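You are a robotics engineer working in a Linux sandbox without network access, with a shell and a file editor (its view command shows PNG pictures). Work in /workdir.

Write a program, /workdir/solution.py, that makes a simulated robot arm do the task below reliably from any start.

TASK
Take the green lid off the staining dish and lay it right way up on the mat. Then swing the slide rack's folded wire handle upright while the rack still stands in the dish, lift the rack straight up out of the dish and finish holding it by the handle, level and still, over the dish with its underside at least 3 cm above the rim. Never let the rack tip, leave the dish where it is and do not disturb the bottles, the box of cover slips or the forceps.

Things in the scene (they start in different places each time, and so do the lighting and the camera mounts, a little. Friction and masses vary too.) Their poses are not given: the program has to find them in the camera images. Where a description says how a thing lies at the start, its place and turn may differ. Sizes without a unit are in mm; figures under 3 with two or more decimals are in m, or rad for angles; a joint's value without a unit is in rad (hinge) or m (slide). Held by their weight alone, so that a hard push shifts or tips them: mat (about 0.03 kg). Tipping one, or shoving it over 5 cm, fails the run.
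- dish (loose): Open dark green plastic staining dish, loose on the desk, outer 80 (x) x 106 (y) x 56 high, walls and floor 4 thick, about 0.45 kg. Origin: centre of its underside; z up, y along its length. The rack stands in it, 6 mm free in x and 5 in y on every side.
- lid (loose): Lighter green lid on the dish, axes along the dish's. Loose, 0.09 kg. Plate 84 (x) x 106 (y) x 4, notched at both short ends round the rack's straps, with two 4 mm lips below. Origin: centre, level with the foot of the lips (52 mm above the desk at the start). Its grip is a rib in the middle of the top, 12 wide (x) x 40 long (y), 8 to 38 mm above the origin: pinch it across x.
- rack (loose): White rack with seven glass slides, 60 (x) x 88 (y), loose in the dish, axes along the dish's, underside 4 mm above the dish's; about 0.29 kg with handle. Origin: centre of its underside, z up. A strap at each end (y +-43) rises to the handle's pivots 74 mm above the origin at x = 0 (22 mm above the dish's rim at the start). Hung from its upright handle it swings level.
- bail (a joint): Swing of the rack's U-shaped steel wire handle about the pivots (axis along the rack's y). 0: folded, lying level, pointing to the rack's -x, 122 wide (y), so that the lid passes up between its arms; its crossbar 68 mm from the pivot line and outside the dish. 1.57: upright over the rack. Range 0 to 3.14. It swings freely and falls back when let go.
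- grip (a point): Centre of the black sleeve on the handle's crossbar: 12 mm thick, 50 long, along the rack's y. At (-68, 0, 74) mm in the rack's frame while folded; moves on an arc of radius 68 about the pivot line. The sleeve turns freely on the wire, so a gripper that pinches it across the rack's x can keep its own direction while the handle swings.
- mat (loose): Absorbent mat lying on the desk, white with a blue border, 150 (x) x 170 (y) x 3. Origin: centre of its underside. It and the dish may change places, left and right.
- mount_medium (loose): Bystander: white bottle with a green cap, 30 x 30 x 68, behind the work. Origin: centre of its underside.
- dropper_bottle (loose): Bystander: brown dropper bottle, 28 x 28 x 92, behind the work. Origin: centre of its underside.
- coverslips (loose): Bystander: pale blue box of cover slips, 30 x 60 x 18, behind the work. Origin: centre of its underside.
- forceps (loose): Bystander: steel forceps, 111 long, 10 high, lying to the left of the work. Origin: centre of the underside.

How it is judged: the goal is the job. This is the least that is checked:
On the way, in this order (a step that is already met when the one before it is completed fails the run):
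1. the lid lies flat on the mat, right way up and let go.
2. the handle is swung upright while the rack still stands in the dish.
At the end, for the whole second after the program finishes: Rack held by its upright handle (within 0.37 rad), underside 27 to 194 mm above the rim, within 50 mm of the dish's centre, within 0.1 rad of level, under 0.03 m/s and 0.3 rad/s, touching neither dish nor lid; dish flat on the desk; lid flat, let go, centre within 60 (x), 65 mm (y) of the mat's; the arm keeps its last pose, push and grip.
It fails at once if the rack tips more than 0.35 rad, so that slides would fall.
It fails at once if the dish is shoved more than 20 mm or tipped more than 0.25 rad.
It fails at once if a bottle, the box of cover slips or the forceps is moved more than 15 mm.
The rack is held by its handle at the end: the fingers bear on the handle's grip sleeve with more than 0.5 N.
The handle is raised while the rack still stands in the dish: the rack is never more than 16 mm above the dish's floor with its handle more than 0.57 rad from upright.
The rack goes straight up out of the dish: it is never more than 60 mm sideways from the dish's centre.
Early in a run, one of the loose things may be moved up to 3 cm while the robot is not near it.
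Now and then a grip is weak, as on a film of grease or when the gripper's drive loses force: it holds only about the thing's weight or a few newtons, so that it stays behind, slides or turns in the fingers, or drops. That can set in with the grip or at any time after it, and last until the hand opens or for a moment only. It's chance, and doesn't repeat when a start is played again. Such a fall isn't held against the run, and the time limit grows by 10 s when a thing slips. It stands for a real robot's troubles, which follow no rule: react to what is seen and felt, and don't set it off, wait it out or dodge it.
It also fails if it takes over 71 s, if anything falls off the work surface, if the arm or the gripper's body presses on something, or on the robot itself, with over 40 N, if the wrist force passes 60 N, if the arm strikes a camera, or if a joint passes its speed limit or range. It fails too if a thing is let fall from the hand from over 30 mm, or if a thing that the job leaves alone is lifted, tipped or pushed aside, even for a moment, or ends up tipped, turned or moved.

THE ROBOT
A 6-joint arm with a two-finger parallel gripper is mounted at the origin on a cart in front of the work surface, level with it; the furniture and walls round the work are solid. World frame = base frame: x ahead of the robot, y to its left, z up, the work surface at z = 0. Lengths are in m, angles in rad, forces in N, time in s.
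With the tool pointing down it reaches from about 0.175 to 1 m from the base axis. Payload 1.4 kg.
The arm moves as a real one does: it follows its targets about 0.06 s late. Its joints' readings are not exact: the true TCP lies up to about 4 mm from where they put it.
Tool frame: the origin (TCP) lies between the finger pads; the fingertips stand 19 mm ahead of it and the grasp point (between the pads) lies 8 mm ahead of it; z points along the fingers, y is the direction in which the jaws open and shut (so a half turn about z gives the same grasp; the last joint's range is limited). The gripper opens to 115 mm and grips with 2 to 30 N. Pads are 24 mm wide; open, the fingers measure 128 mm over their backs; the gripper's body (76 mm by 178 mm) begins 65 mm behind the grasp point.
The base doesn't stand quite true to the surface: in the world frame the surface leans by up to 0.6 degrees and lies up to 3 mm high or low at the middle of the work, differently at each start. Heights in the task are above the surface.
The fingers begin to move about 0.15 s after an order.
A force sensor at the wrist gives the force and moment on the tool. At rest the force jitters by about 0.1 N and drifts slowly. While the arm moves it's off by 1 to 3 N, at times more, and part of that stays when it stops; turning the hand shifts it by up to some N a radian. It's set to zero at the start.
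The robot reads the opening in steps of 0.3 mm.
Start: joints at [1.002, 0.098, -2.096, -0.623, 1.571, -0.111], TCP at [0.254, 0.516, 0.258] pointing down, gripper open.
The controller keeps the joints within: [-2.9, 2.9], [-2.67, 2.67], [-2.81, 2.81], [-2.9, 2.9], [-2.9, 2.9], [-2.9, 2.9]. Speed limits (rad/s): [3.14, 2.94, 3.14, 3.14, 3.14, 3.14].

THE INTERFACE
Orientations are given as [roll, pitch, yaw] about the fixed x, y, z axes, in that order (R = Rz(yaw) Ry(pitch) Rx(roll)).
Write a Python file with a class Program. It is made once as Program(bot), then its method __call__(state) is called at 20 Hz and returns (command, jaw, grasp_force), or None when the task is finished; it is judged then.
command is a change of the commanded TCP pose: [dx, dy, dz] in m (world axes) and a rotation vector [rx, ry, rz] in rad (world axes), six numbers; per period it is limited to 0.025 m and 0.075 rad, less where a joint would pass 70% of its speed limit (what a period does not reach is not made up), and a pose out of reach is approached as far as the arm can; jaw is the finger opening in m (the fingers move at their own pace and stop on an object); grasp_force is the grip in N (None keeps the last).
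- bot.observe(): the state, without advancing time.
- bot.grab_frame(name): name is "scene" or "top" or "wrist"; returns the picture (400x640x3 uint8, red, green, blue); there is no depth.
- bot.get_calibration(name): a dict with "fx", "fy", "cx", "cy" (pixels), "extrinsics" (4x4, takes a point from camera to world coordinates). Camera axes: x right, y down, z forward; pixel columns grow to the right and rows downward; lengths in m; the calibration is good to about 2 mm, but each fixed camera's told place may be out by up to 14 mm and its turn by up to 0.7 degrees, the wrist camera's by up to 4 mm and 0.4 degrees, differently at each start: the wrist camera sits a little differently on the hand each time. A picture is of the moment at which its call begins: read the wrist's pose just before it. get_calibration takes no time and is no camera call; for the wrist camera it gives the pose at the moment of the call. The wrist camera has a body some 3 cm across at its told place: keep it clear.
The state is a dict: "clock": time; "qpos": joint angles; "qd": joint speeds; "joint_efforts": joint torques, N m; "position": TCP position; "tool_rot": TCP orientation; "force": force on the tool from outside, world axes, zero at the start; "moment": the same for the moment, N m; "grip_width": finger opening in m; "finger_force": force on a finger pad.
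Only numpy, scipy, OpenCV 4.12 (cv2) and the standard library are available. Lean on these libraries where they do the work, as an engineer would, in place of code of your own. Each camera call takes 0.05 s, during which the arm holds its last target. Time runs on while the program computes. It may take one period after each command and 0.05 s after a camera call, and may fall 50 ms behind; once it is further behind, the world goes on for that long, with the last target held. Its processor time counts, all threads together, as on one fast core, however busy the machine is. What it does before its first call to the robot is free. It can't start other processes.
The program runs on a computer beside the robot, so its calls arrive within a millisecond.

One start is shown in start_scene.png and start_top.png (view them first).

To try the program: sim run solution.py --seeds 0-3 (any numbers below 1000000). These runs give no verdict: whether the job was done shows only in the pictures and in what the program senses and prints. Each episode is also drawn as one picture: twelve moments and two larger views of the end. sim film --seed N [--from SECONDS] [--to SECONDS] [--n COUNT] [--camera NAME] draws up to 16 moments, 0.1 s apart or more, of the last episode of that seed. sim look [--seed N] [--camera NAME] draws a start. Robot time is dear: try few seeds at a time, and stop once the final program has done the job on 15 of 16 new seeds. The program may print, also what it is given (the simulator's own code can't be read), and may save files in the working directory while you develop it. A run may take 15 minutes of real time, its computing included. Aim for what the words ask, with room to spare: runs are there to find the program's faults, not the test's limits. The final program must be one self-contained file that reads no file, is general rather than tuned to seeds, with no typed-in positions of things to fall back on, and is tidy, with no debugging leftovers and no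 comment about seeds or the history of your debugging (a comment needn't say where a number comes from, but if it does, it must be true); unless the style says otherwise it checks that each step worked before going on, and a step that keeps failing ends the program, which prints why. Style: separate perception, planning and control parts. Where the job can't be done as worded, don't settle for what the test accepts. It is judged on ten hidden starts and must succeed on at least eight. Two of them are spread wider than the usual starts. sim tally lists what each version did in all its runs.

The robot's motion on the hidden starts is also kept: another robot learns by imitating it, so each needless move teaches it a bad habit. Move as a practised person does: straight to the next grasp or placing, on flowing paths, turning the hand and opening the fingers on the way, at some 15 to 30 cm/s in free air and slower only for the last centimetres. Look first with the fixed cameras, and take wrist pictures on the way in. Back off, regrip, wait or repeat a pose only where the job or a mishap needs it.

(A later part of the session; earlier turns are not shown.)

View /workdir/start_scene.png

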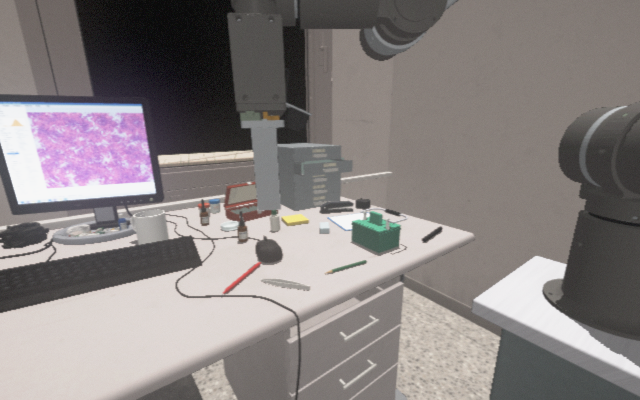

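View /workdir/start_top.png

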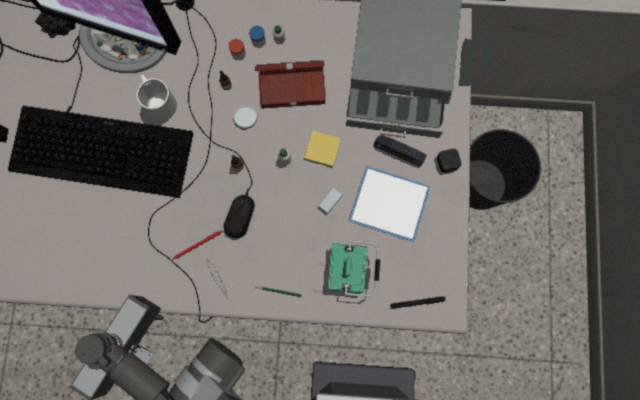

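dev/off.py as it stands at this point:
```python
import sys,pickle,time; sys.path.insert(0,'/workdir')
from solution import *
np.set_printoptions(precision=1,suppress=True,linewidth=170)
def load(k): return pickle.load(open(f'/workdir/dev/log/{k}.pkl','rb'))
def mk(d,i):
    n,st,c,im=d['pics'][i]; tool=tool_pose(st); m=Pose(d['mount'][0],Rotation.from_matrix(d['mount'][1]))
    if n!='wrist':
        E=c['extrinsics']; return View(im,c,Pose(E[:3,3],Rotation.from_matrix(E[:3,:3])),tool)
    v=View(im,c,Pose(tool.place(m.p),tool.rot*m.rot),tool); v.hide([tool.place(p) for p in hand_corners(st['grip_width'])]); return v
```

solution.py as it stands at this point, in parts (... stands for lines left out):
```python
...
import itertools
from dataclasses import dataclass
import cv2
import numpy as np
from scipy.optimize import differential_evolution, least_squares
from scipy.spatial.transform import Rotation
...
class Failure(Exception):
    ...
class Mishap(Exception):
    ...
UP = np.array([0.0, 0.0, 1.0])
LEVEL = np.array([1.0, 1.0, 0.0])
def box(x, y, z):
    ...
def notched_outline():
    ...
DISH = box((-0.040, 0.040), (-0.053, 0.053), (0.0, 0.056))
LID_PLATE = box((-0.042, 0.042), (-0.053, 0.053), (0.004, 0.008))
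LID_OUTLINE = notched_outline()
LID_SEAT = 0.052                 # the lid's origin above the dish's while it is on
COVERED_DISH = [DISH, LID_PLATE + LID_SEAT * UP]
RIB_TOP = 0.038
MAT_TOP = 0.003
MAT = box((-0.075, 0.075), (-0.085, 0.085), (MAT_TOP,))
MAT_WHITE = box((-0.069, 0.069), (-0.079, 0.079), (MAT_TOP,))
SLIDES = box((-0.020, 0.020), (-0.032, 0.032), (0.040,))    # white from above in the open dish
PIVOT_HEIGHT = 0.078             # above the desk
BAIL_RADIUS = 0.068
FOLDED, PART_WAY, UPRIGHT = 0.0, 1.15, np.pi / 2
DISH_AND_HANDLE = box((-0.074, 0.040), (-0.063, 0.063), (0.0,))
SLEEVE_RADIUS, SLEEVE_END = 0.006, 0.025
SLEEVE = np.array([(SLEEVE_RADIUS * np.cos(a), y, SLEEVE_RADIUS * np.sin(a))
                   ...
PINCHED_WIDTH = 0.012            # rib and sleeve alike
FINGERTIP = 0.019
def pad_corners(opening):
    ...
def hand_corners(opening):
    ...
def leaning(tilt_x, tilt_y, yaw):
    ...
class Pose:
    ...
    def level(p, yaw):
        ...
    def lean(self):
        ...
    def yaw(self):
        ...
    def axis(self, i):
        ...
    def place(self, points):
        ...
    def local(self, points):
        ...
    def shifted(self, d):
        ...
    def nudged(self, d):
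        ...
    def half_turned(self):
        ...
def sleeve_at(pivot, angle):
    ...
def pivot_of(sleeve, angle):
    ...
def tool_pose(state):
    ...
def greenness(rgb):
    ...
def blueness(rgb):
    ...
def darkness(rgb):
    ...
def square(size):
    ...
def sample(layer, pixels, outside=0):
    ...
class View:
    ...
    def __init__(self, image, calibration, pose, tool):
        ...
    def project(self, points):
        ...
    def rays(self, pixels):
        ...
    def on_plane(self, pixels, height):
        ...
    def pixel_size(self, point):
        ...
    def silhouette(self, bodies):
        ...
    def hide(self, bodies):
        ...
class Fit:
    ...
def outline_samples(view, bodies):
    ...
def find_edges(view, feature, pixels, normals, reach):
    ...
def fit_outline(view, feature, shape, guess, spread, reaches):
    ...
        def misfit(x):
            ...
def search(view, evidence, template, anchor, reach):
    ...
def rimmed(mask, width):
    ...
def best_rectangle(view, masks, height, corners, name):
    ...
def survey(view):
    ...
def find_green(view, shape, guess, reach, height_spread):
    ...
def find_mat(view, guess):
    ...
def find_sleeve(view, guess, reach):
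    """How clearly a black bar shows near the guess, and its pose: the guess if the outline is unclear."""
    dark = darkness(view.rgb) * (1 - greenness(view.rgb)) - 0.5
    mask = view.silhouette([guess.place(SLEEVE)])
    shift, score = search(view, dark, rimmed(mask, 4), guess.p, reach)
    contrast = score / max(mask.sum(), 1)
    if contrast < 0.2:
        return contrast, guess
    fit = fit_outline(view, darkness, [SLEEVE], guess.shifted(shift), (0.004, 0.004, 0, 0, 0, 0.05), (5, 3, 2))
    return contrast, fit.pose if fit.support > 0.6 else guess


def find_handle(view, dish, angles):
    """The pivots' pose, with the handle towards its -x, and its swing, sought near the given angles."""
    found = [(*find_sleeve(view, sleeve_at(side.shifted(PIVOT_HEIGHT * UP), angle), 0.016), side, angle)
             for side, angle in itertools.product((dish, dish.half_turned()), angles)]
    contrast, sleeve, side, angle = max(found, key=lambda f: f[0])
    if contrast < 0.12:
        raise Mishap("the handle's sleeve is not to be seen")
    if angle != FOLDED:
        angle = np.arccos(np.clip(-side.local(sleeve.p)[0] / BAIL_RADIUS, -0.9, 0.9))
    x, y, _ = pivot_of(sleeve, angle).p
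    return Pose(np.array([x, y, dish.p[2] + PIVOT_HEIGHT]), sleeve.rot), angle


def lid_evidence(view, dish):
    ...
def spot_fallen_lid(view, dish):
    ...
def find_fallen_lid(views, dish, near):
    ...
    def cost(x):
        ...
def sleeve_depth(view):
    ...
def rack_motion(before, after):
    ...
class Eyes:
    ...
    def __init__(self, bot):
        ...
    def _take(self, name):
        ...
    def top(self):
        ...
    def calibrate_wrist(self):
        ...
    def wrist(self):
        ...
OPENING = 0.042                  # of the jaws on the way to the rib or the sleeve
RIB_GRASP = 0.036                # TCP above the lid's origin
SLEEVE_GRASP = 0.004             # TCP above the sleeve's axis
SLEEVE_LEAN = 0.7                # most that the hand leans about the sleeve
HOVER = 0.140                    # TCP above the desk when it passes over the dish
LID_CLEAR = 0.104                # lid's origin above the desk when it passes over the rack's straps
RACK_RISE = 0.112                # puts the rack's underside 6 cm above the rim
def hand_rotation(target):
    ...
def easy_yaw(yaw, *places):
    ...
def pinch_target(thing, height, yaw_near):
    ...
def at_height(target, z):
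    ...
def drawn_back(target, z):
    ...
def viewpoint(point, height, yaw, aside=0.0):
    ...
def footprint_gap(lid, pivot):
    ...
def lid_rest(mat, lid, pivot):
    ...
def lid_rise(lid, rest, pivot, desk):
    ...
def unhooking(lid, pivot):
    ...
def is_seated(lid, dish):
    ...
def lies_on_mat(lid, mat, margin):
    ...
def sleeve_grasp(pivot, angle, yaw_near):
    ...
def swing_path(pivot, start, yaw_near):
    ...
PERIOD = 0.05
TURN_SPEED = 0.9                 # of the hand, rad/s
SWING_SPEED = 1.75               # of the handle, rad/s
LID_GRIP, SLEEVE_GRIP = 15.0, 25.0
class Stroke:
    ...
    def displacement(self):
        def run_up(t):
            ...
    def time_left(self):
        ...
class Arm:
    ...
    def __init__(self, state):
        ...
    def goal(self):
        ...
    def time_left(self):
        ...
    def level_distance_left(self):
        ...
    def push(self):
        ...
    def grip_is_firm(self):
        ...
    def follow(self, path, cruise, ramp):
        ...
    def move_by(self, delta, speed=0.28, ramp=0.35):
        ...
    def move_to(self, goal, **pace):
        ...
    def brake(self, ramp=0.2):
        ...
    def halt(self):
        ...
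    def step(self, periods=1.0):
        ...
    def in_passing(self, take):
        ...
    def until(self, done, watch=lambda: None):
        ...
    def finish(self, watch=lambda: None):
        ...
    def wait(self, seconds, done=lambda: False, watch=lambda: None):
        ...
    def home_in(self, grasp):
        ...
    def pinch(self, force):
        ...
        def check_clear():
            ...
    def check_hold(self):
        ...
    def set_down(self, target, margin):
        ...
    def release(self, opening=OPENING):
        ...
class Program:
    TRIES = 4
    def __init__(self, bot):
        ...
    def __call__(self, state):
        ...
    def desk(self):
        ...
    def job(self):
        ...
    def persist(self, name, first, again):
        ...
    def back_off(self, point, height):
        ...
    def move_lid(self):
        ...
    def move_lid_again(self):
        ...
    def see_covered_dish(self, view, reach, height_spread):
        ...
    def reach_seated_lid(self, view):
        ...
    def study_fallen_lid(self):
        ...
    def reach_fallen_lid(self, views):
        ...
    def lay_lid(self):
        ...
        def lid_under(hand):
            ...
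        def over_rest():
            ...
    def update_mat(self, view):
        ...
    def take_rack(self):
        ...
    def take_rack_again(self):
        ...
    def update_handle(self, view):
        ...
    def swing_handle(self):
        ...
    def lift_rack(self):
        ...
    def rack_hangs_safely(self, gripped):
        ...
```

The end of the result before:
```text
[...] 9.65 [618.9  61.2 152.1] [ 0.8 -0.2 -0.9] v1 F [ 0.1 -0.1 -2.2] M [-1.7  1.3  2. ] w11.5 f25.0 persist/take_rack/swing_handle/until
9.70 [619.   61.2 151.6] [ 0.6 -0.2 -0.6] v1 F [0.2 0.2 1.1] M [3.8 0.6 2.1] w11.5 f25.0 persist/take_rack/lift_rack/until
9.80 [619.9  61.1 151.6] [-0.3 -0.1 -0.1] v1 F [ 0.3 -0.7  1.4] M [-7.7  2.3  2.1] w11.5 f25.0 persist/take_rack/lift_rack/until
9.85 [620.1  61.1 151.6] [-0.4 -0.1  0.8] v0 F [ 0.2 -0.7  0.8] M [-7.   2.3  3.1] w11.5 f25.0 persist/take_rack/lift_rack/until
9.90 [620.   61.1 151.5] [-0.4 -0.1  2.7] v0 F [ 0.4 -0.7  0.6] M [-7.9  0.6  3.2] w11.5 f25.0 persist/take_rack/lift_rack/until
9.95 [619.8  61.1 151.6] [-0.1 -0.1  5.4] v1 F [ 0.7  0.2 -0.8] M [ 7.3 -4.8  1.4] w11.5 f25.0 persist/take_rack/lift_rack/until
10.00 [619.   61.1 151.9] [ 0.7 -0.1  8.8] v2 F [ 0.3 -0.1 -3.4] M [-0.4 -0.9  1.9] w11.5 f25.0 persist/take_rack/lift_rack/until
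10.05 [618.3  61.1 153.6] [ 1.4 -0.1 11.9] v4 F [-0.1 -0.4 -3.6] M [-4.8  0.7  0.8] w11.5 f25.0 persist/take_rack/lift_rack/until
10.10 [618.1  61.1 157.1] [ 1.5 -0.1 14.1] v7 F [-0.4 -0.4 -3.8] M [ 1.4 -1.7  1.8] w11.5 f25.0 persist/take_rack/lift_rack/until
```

```bash
cd /workdir/dev; python3 - <<'E'
from off import *
o=[];im=[]
for k in range(1,53):
    d=load(k); g=[f for f in d['fits'] if f[0]==3 and f[1]=='greenness'][0]; v=mk(d,3); dish=Pose.level(g[3],g[4])
    c=sorted(find_sleeve(v,sleeve_at(s.shifted(PIVOT_HEIGHT*UP),0),.016)[0] for s in(dish,dish.half_turned())); o.append((round(c[1],2),round(c[0],2),k))
o=[tuple(map(float,x)) for x in o]; print(sorted(o)[:6],max(x[1] for x in o))
cv2.imwrite('../m.png',np.hstack([load(int(k))['pics'][3][3] for _,_,k in sorted(o)[:3]])[...,::-1])
E
```

View /workdir/m.png

```text
[(0.2, 0.05, 51.0), (0.23, 0.07, 30.0), (0.24, 0.07, 3.0), (0.26, 0.05, 22.0), (0.26, 0.05, 27.0), (0.26, 0.05, 29.0)] 0.11
```

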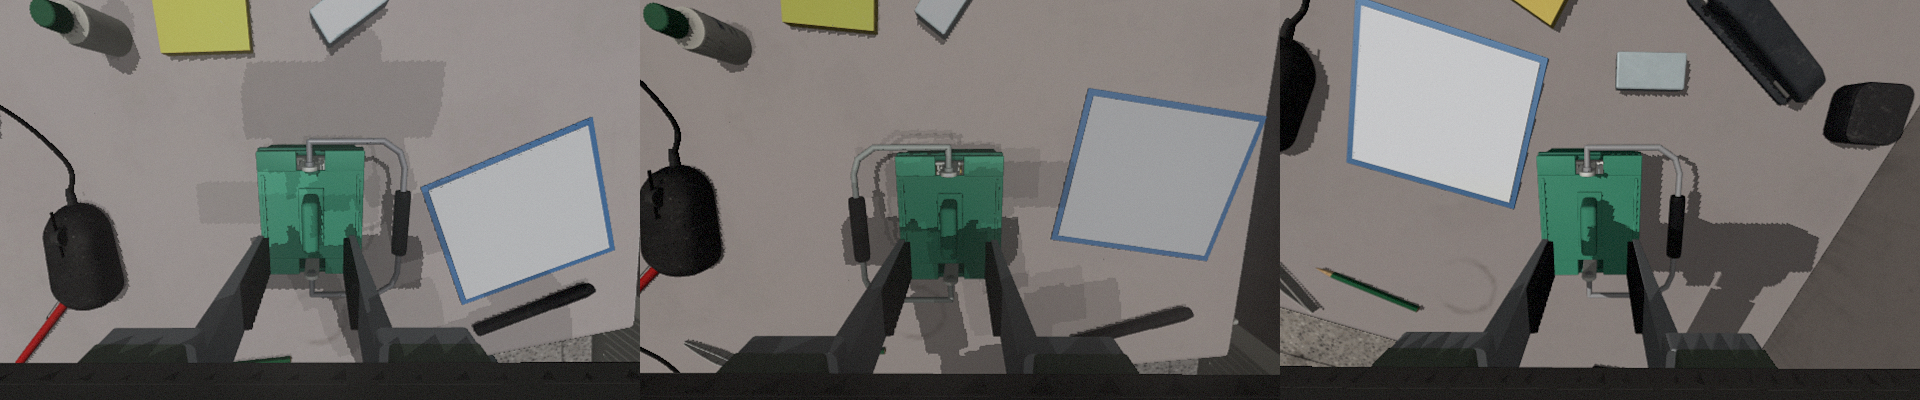

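```bash
cd /workdir; python3 - <<'E'
s=open('solution.py').read()
def rep(a,b):
    global s
    assert s.count(a)==1,a
    s=s.replace(a,b)
rep('''    mask = view.silhouette([guess.place(SLEEVE)])
    shift, score = search(view, dark, rimmed(mask, 4), guess.p, reach)
    contrast = score / max(mask.sum(), 1)
    if contrast < 0.2:
''','''    bar = view.silhouette([guess.place(SLEEVE)])
    surround = cv2.dilate(bar, square(11)) > cv2.dilate(bar, square(3))
    template = bar / max(bar.sum(), 1) - surround / max(surround.sum(), 1)
    shift, contrast = search(view, dark, template, guess.p, reach)
    if contrast < 0.18:
''')
rep("    if contrast < 0.12:","    if contrast < 0.1:")
rep("    dark = darkness(view.rgb) * (1 - greenness(view.rgb)) - 0.5\n","    dark = darkness(view.rgb) * (1 - greenness(view.rgb)) - 0.2\n")
open('solution.py','w').write(s)
E
cd dev; python3 - <<'E'
from off import *
o=[];im=[]
for k in range(1,53):
    d=load(k); g=[f for f in d['fits'] if f[0]==3 and f[1]=='greenness'][0]; v=mk(d,3); dish=Pose.level(g[3],g[4])
    c=sorted(find_sleeve(v,sleeve_at(s.shifted(PIVOT_HEIGHT*UP),0),.016)[0] for s in(dish,dish.half_turned())); o.append((round(c[1],2),round(c[0],2),k))
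    pv,_=find_handle(v,dish,(0.,))
    for i,(n,st,c,_) in enumerate(d['pics']):
        nm=[t[3] for t in d['tr'] if t[0]['clock']<=st['clock']+1e-6]
        if k not in(22,43) and nm and n=='wrist' and any(x.startswith('take_rack') for x in nm[-1]) and st['grip_width']>.035 and st['position'][2]>.1:
            w=mk(d,i)
            if st['position'][2]>.19:
                p,a=find_handle(w,find_green(w,[DISH],dish,.04,0).pose,(FOLDED,PART_WAY,UPRIGHT)); print(k,i,'angle %.2f'%a,(p.p-dish.p)[:2]*1000)
            else:
                c,sl=find_sleeve(w,sleeve_at(pv,0),.012); im.append((k,round(c,2),round(float(np.linalg.norm(sl.p-sleeve_at(pv,0).p))*1000,1)))
o=[tuple(map(float,x)) for x in o]; print(sorted(o)[:6],sorted(x[1] for x in o)[-5:]); print(im)
E
```

```text
30 9 angle 1.47 [4.7 0. ]
30 10 angle 1.47 [ 4.7 -0. ]
31 9 angle 1.62 [10.9 -2.8]
31 10 angle 1.66 [ 8. -3.]
34 9 angle 1.58 [ 0.8 -1.4]
34 10 angle 1.58 [ 0.8 -1.4]
50 10 angle 1.45 [-0.7 -1.1]
50 11 angle 1.48 [ 1.2 -2.4]
51 9 angle 1.61 [2.6 3.2]
51 10 angle 1.61 [2.2 3.2]
[(0.34, 0.02, 51.0), (0.42, 0.04, 46.0), (0.44, 0.06, 3.0), (0.44, 0.08, 30.0), (0.45, 0.06, 13.0), (0.45, 0.06, 24.0)] [0.14, 0.14, 0.15, 0.16, 0.17]
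[(1, 0.41, 1.0), (2, 0.48, 0.6), (3, 0.5, 1.5), (4, 0.45, 0.9), (5, 0.62, 0.7), (6, 0.6, 0.6), (7, 0.6, 1.3), (8, 0.77, 2.5), (15, 0.57, 1.1), (16, 0.65, 0.9), (17, 0.61, 0.9), (18, 0.61, 1.1), (19, 0.58, 0.5), (20, 0.69, 2.4), (21, 0.57, 0.0), (24, 0.5, 0.9), (25, 0.56, 2.0), (26, 0.7, 1.0), (27, 0.37, 1.2), (28, 0.59, 0.0), (29, 0.58, 0.6), (30, 0.38, 0.8), (31, 0.56, 1.5), (32, 0.43, 0.0), (33, 0.5, 3.8), (34, 0.52, 0.8), (35, 0.38, 1.1), (36, 0.82, 2.0), (37, 0.42, 4.9), (38, 0.63, 2.0), (39, 0.58, 1.5), (40, 0.53, 6.4), (41, 0.75, 0.8), (42, 0.63, 0.6), (44, 0.23, 0.0), (45, 0.4, 0.2), (46, 0.4, 2.0), (47, 0.56, 0.3), (48, 0.23, 0.0), (49, 0.43, 0.0), (50, 0.8, 1.0), (51, 0.41, 0.6), (52, 0.81, 2.6)]
```

```bash
cd /workdir; sed -i 's/    if contrast < 0.1:/    if contrast < 0.15:/' solution.py; python3 - <<'E'
import ast,re
s=open('/workdir/solution.py').read(); t=ast.parse(s)
names=[n.name for n in ast.walk(t) if isinstance(n,(ast.FunctionDef,ast.ClassDef))]+re.findall(r'^([A-Z_]+)\b',s,re.M)
print([n for n in set(names) if len(re.findall(r'\b'+n+r'\b',s))<2], max(map(len,s.splitlines())), len(s.splitlines()))
E
sim run solution.py --seeds 3000-3007 | grep -v printed;  sim run solution.py --seeds 3008-3015 | grep -v printed
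python3 - <<'E'
import cv2,glob,numpy as np
im=[cv2.resize(cv2.imread(sorted(glob.glob(f'/workdir/pics/film_*_{s}.png'))[-1])[675:],None,fx=.55,fy=.55,interpolation=cv2.INTER_AREA) for s in range(3000,3016)]
im+= [im[0]*0]*2
cv2.imwrite('/workdir/m.png',np.vstack([np.hstack(im[i:i+3]) for i in range(0,18,3)]))
E
```

View /workdir/m.png

```text
['Program', '__call__'] 118 1024
seed 3000: ran (12.45 s)
  peaks (forces smoothed over 0.04 s; joint_speed as a share of its limit): {'wrist_N': 8.87, 'joint_speed': 0.29}
    Done: the lid lies on the mat and the rack hangs by its handle over the dish.
seed 3001: ran (11.3 s)
  peaks (forces smoothed over 0.04 s; joint_speed as a share of its limit): {'wrist_N': 7.86, 'joint_speed': 0.24}
    Done: the lid lies on the mat and the rack hangs by its handle over the dish.
seed 3002: ran (12.8 s)
  peaks (forces smoothed over 0.04 s; joint_speed as a share of its limit): {'wrist_N': 7.81, 'joint_speed': 0.53}
    Done: the lid lies on the mat and the rack hangs by its handle over the dish.
seed 3003: ran (12.25 s)
  peaks (forces smoothed over 0.04 s; joint_speed as a share of its limit): {'wrist_N': 8.19, 'joint_speed': 0.26}
    Done: the lid lies on the mat and the rack hangs by its handle over the dish.
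seed 3004: ran (12.65 s)
  peaks (forces smoothed over 0.04 s; joint_speed as a share of its limit): {'wrist_N': 9.71, 'joint_speed': 0.57}
    Done: the lid lies on the mat and the rack hangs by its handle over the dish.
seed 3005: ran (12.8 s)
  peaks (forces smoothed over 0.04 s; joint_speed as a share of its limit): {'wrist_N': 10.63, 'joint_speed': 0.43}
    Done: the lid lies on the mat and the rack hangs by its handle over the dish.
seed 3006: ran (12.85 s)
  peaks (forces smoothed over 0.04 s; joint_speed as a share of its limit): {'wrist_N': 5.91, 'joint_speed': 0.45}
    Done: the lid lies on the mat and the rack hangs by its handle over the dish.
seed 3007: ran (12.6 s)
  peaks (forces smoothed over 0.04 s; joint_speed as a share of its limit): {'wrist_N': 3.55, 'joint_speed': 0.25}
    Done: the lid lies on the mat and the rack hangs by its handle over the dish.
seed 3000 drawn, picture: /workdir/pics/film_89_3000.png
seed 3001 drawn, picture: /workdir/pics/film_89_3001.png
seed 3002 drawn, picture: /workdir/pics/film_89_3002.png
seed 3003 drawn, picture: /workdir/pics/film_89_3003.png
seed 3004 drawn, picture: /workdir/pics/film_89_3004.png
seed 3005 drawn, picture: /workdir/pics/film_89_3005.png
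seed 3006 drawn, picture: /workdir/pics/film_89_3006.png
seed 3007 drawn, picture: /workdir/pics/film_89_3007.png
8 run
seed 3008: ran (11.8 s)
  peaks (forces smoothed over 0.04 s; joint_speed as a share of its limit): {'wrist_N': 10.4, 'joint_speed': 0.32}
    Done: the lid lies on the mat and the rack hangs by its handle over the dish.
seed 3009: ran (12.25 s)
  peaks (forces smoothed over 0.04 s; joint_speed as a share of its limit): {'wrist_N': 9.6, 'joint_speed': 0.26}
    Done: the lid lies on the mat and the rack hangs by its handle over the dish.
seed 3010: ran (12.2 s)
  peaks (forces smoothed over 0.04 s; joint_speed as a share of its limit): {'wrist_N': 10.47, 'joint_speed': 0.58}
    Done: the lid lies on the mat and the rack hangs by its handle over the dish.
seed 3011: ran (13.2 s)
  peaks (forces smoothed over 0.04 s; joint_speed as a share of its limit): {'wrist_N': 7.55, 'joint_speed': 0.24}
    Done: the lid lies on the mat and the rack hangs by its handle over the dish.
seed 3012: ran (12.7 s)
  peaks (forces smoothed over 0.04 s; joint_speed as a share of its limit): {'wrist_N': 7.5, 'joint_speed': 0.49}
    Done: the lid lies on the mat and the rack hangs by its handle over the dish.
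seed 3013: ran (12.0 s)
  peaks (forces smoothed over 0.04 s; joint_speed as a share of its limit): {'wrist_N': 7.43, 'joint_speed': 0.55}
    Done: the lid lies on the mat and the rack hangs by its handle over the dish.
seed 3014: ran (13.0 s)
  peaks (forces smoothed over 0.04 s; joint_speed as a share of its limit): {'wrist_N': 3.06, 'joint_speed': 0.4}
    Done: the lid lies on the mat and the rack hangs by its handle over the dish.
seed 3015: ran (12.5 s)
  peaks (forces smoothed over 0.04 s; joint_speed as a share of its limit): {'wrist_N': 10.1, 'joint_speed': 0.41}
    Done: the lid lies on the mat and the rack hangs by its handle over the dish.
seed 3008 drawn, picture: /workdir/pics/film_97_3008.png
seed 3009 drawn, picture: /workdir/pics/film_97_3009.png
seed 3010 drawn, picture: /workdir/pics/film_97_3010.png
seed 3011 drawn, picture: /workdir/pics/film_97_3011.png
seed 3012 drawn, picture: /workdir/pics/film_97_3012.png
seed 3013 drawn, picture: /workdir/pics/film_97_3013.png
seed 3014 drawn, picture: /workdir/pics/film_97_3014.png
seed 3015 drawn, picture: /workdir/pics/film_97_3015.png
8 run
```

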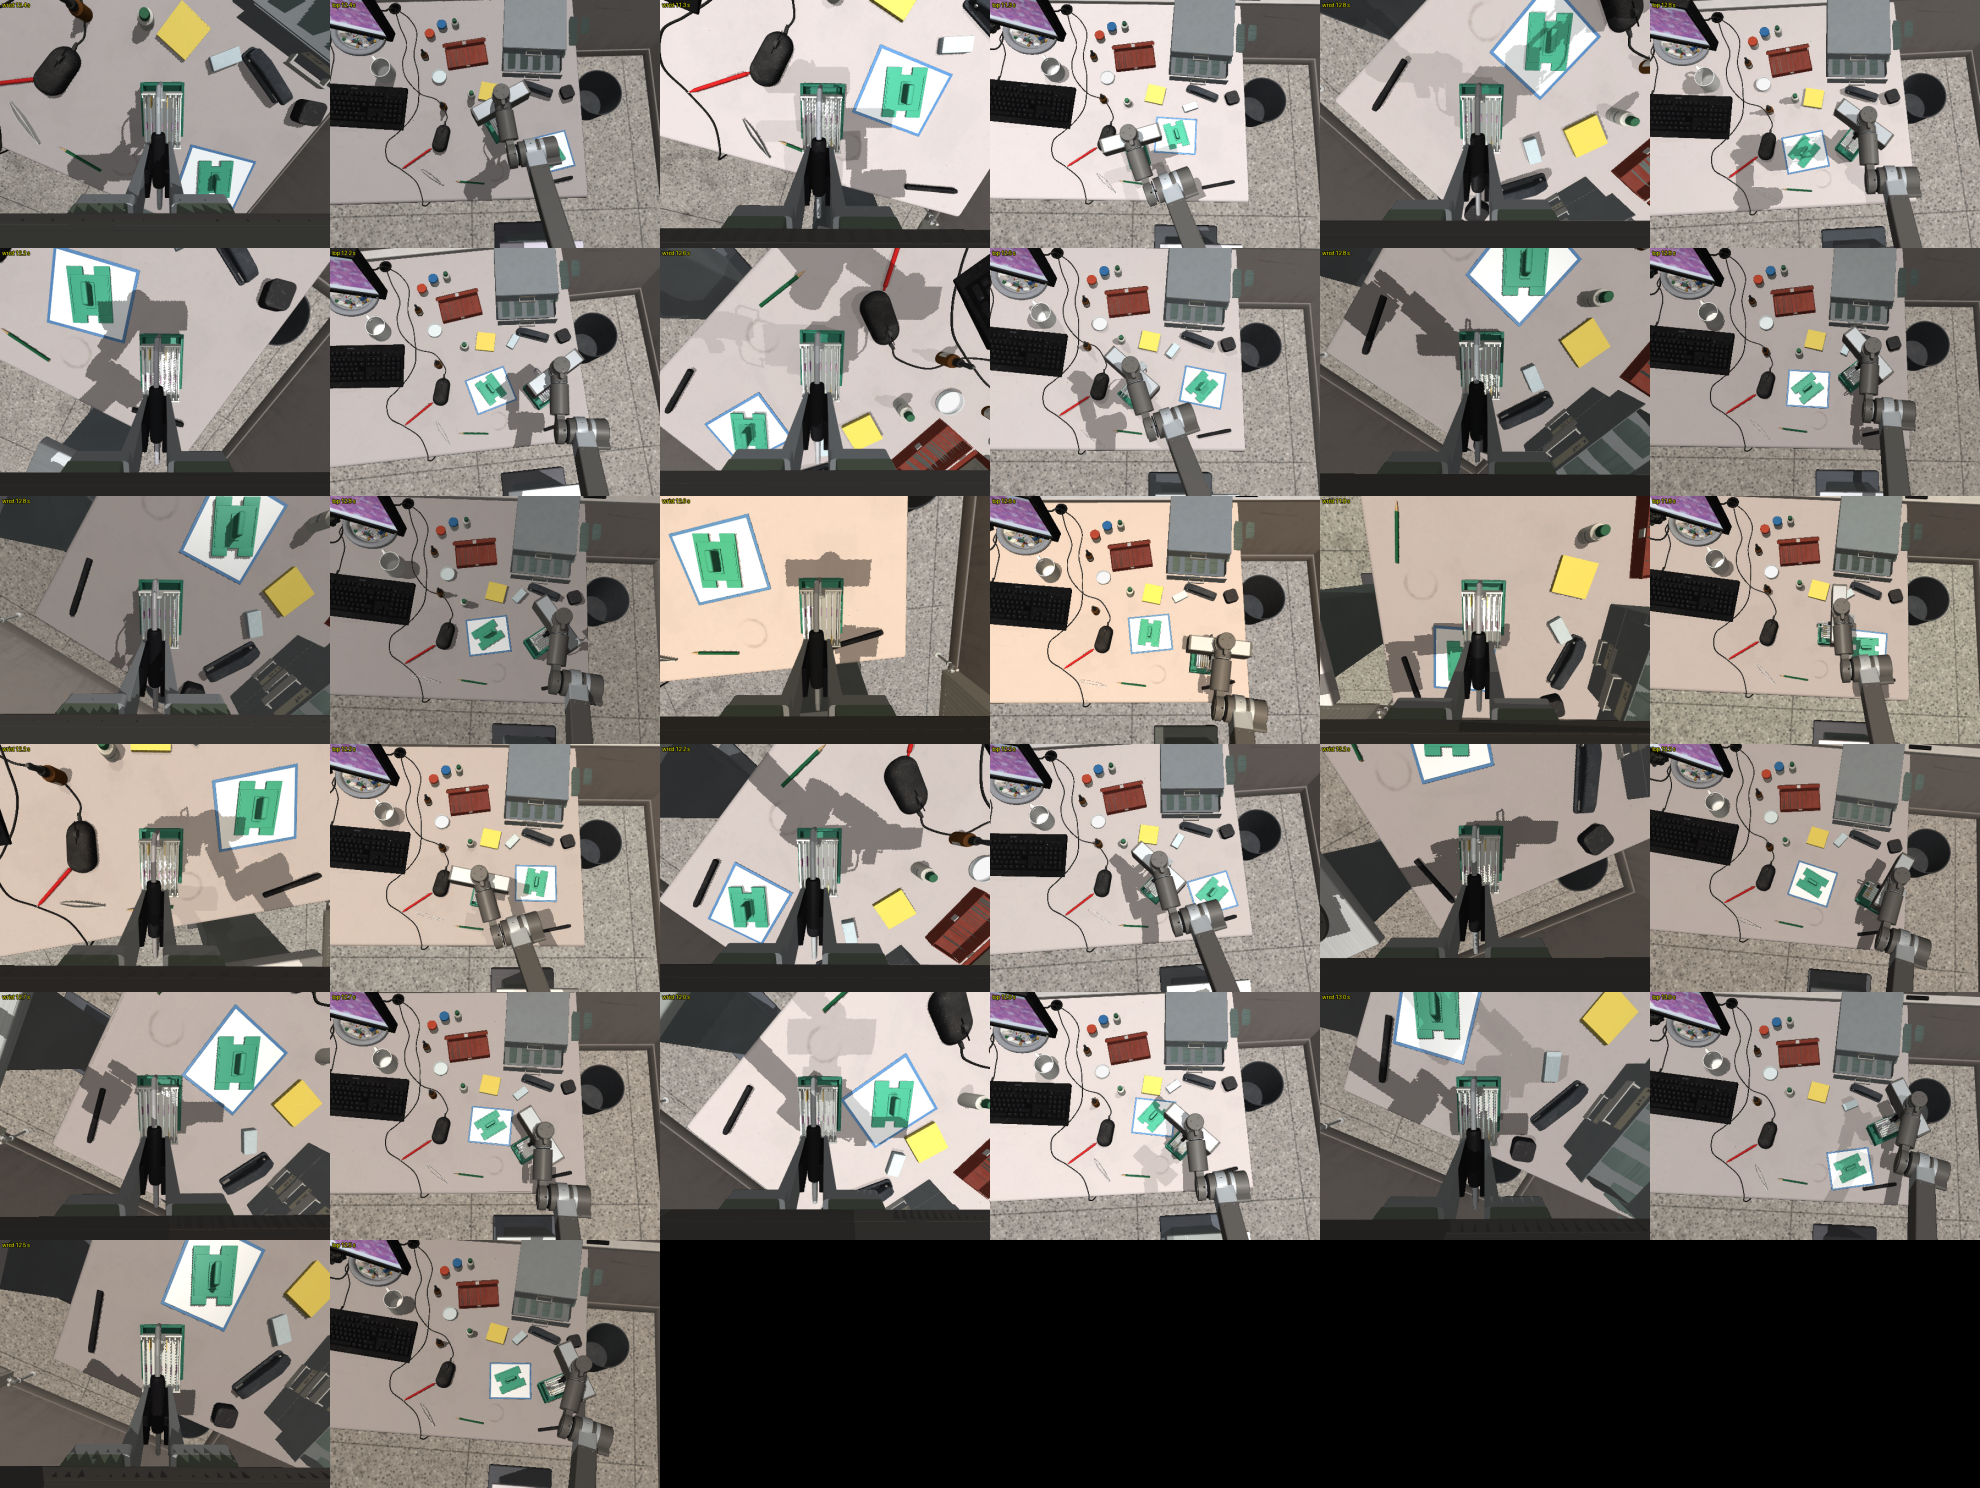

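```bash
cd /workdir; grep -E '^(def|class) ' solution.py | sort | uniq -d; grep -nE 'open\(|pickle|seed|debug|todo' solution.py; grep -n '^import\|^from' solution.py; sim tally | tail -40
```

```text
7:import itertools
8:from dataclasses import dataclass
10:import cv2
11:import numpy as np
12:from scipy.optimize import differential_evolution, least_squares
13:from scipy.spatial.transform import Rotation
versions 1-6: 23 runs
version 7, dev/t.py: 6 runs, on seeds 9-14; peak wrist force 50 N, highest fall 18 mm, largest shift of a thing to be left alone 53 mm
version 8, dev/t.py: 4 runs, on seeds 9-12; peak wrist force 10 N, highest fall 15 mm, largest shift of a thing to be left alone 0 mm
version 9, dev/t.py: 6 runs, on seeds 15-20; peak wrist force 13 N, highest fall 66 mm, largest shift of a thing to be left alone 9 mm
version 10, dev/t.py: 6 runs, on seeds 9,21-25; peak wrist force 10 N, highest fall 18 mm, largest shift of a thing to be left alone 0 mm
version 11, dev/t.py: 2 runs, on seeds 30-31; peak wrist force 8 N, highest fall 0 mm, largest shift of a thing to be left alone 0 mm
version 12, solution.py: 8 runs, on seeds 1000-1007; peak wrist force 10 N, highest fall 0 mm, largest shift of a thing to be left alone 0 mm
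version 13, solution.py: 16 runs, on seeds 2000-2015; peak wrist force 33 N, highest fall 0 mm, largest shift of a thing to be left alone 0 mm
version 14, dev/t.py: 1 runs, on seeds 2000; peak wrist force 33 N, highest fall 0 mm, largest shift of a thing to be left alone 0 mm
version 15, dev/t.py: 4 runs, on seeds 224,253,318,2000; peak wrist force 13 N, highest fall 0 mm, largest shift of a thing to be left alone 0 mm
version 16, dev/t.py: 2 runs, on seeds 124,2000; peak wrist force 8 N, highest fall 0 mm, largest shift of a thing to be left alone 0 mm
version 17, dev/t.py: 3 runs, on seeds 40-42; peak wrist force 11 N, highest fall 66 mm, largest shift of a thing to be left alone 3 mm
version 18, solution.py as it stands: 16 runs, on seeds 3000-3015; peak wrist force 11 N, highest fall 0 mm, largest shift of a thing to be left alone 0 mm
```

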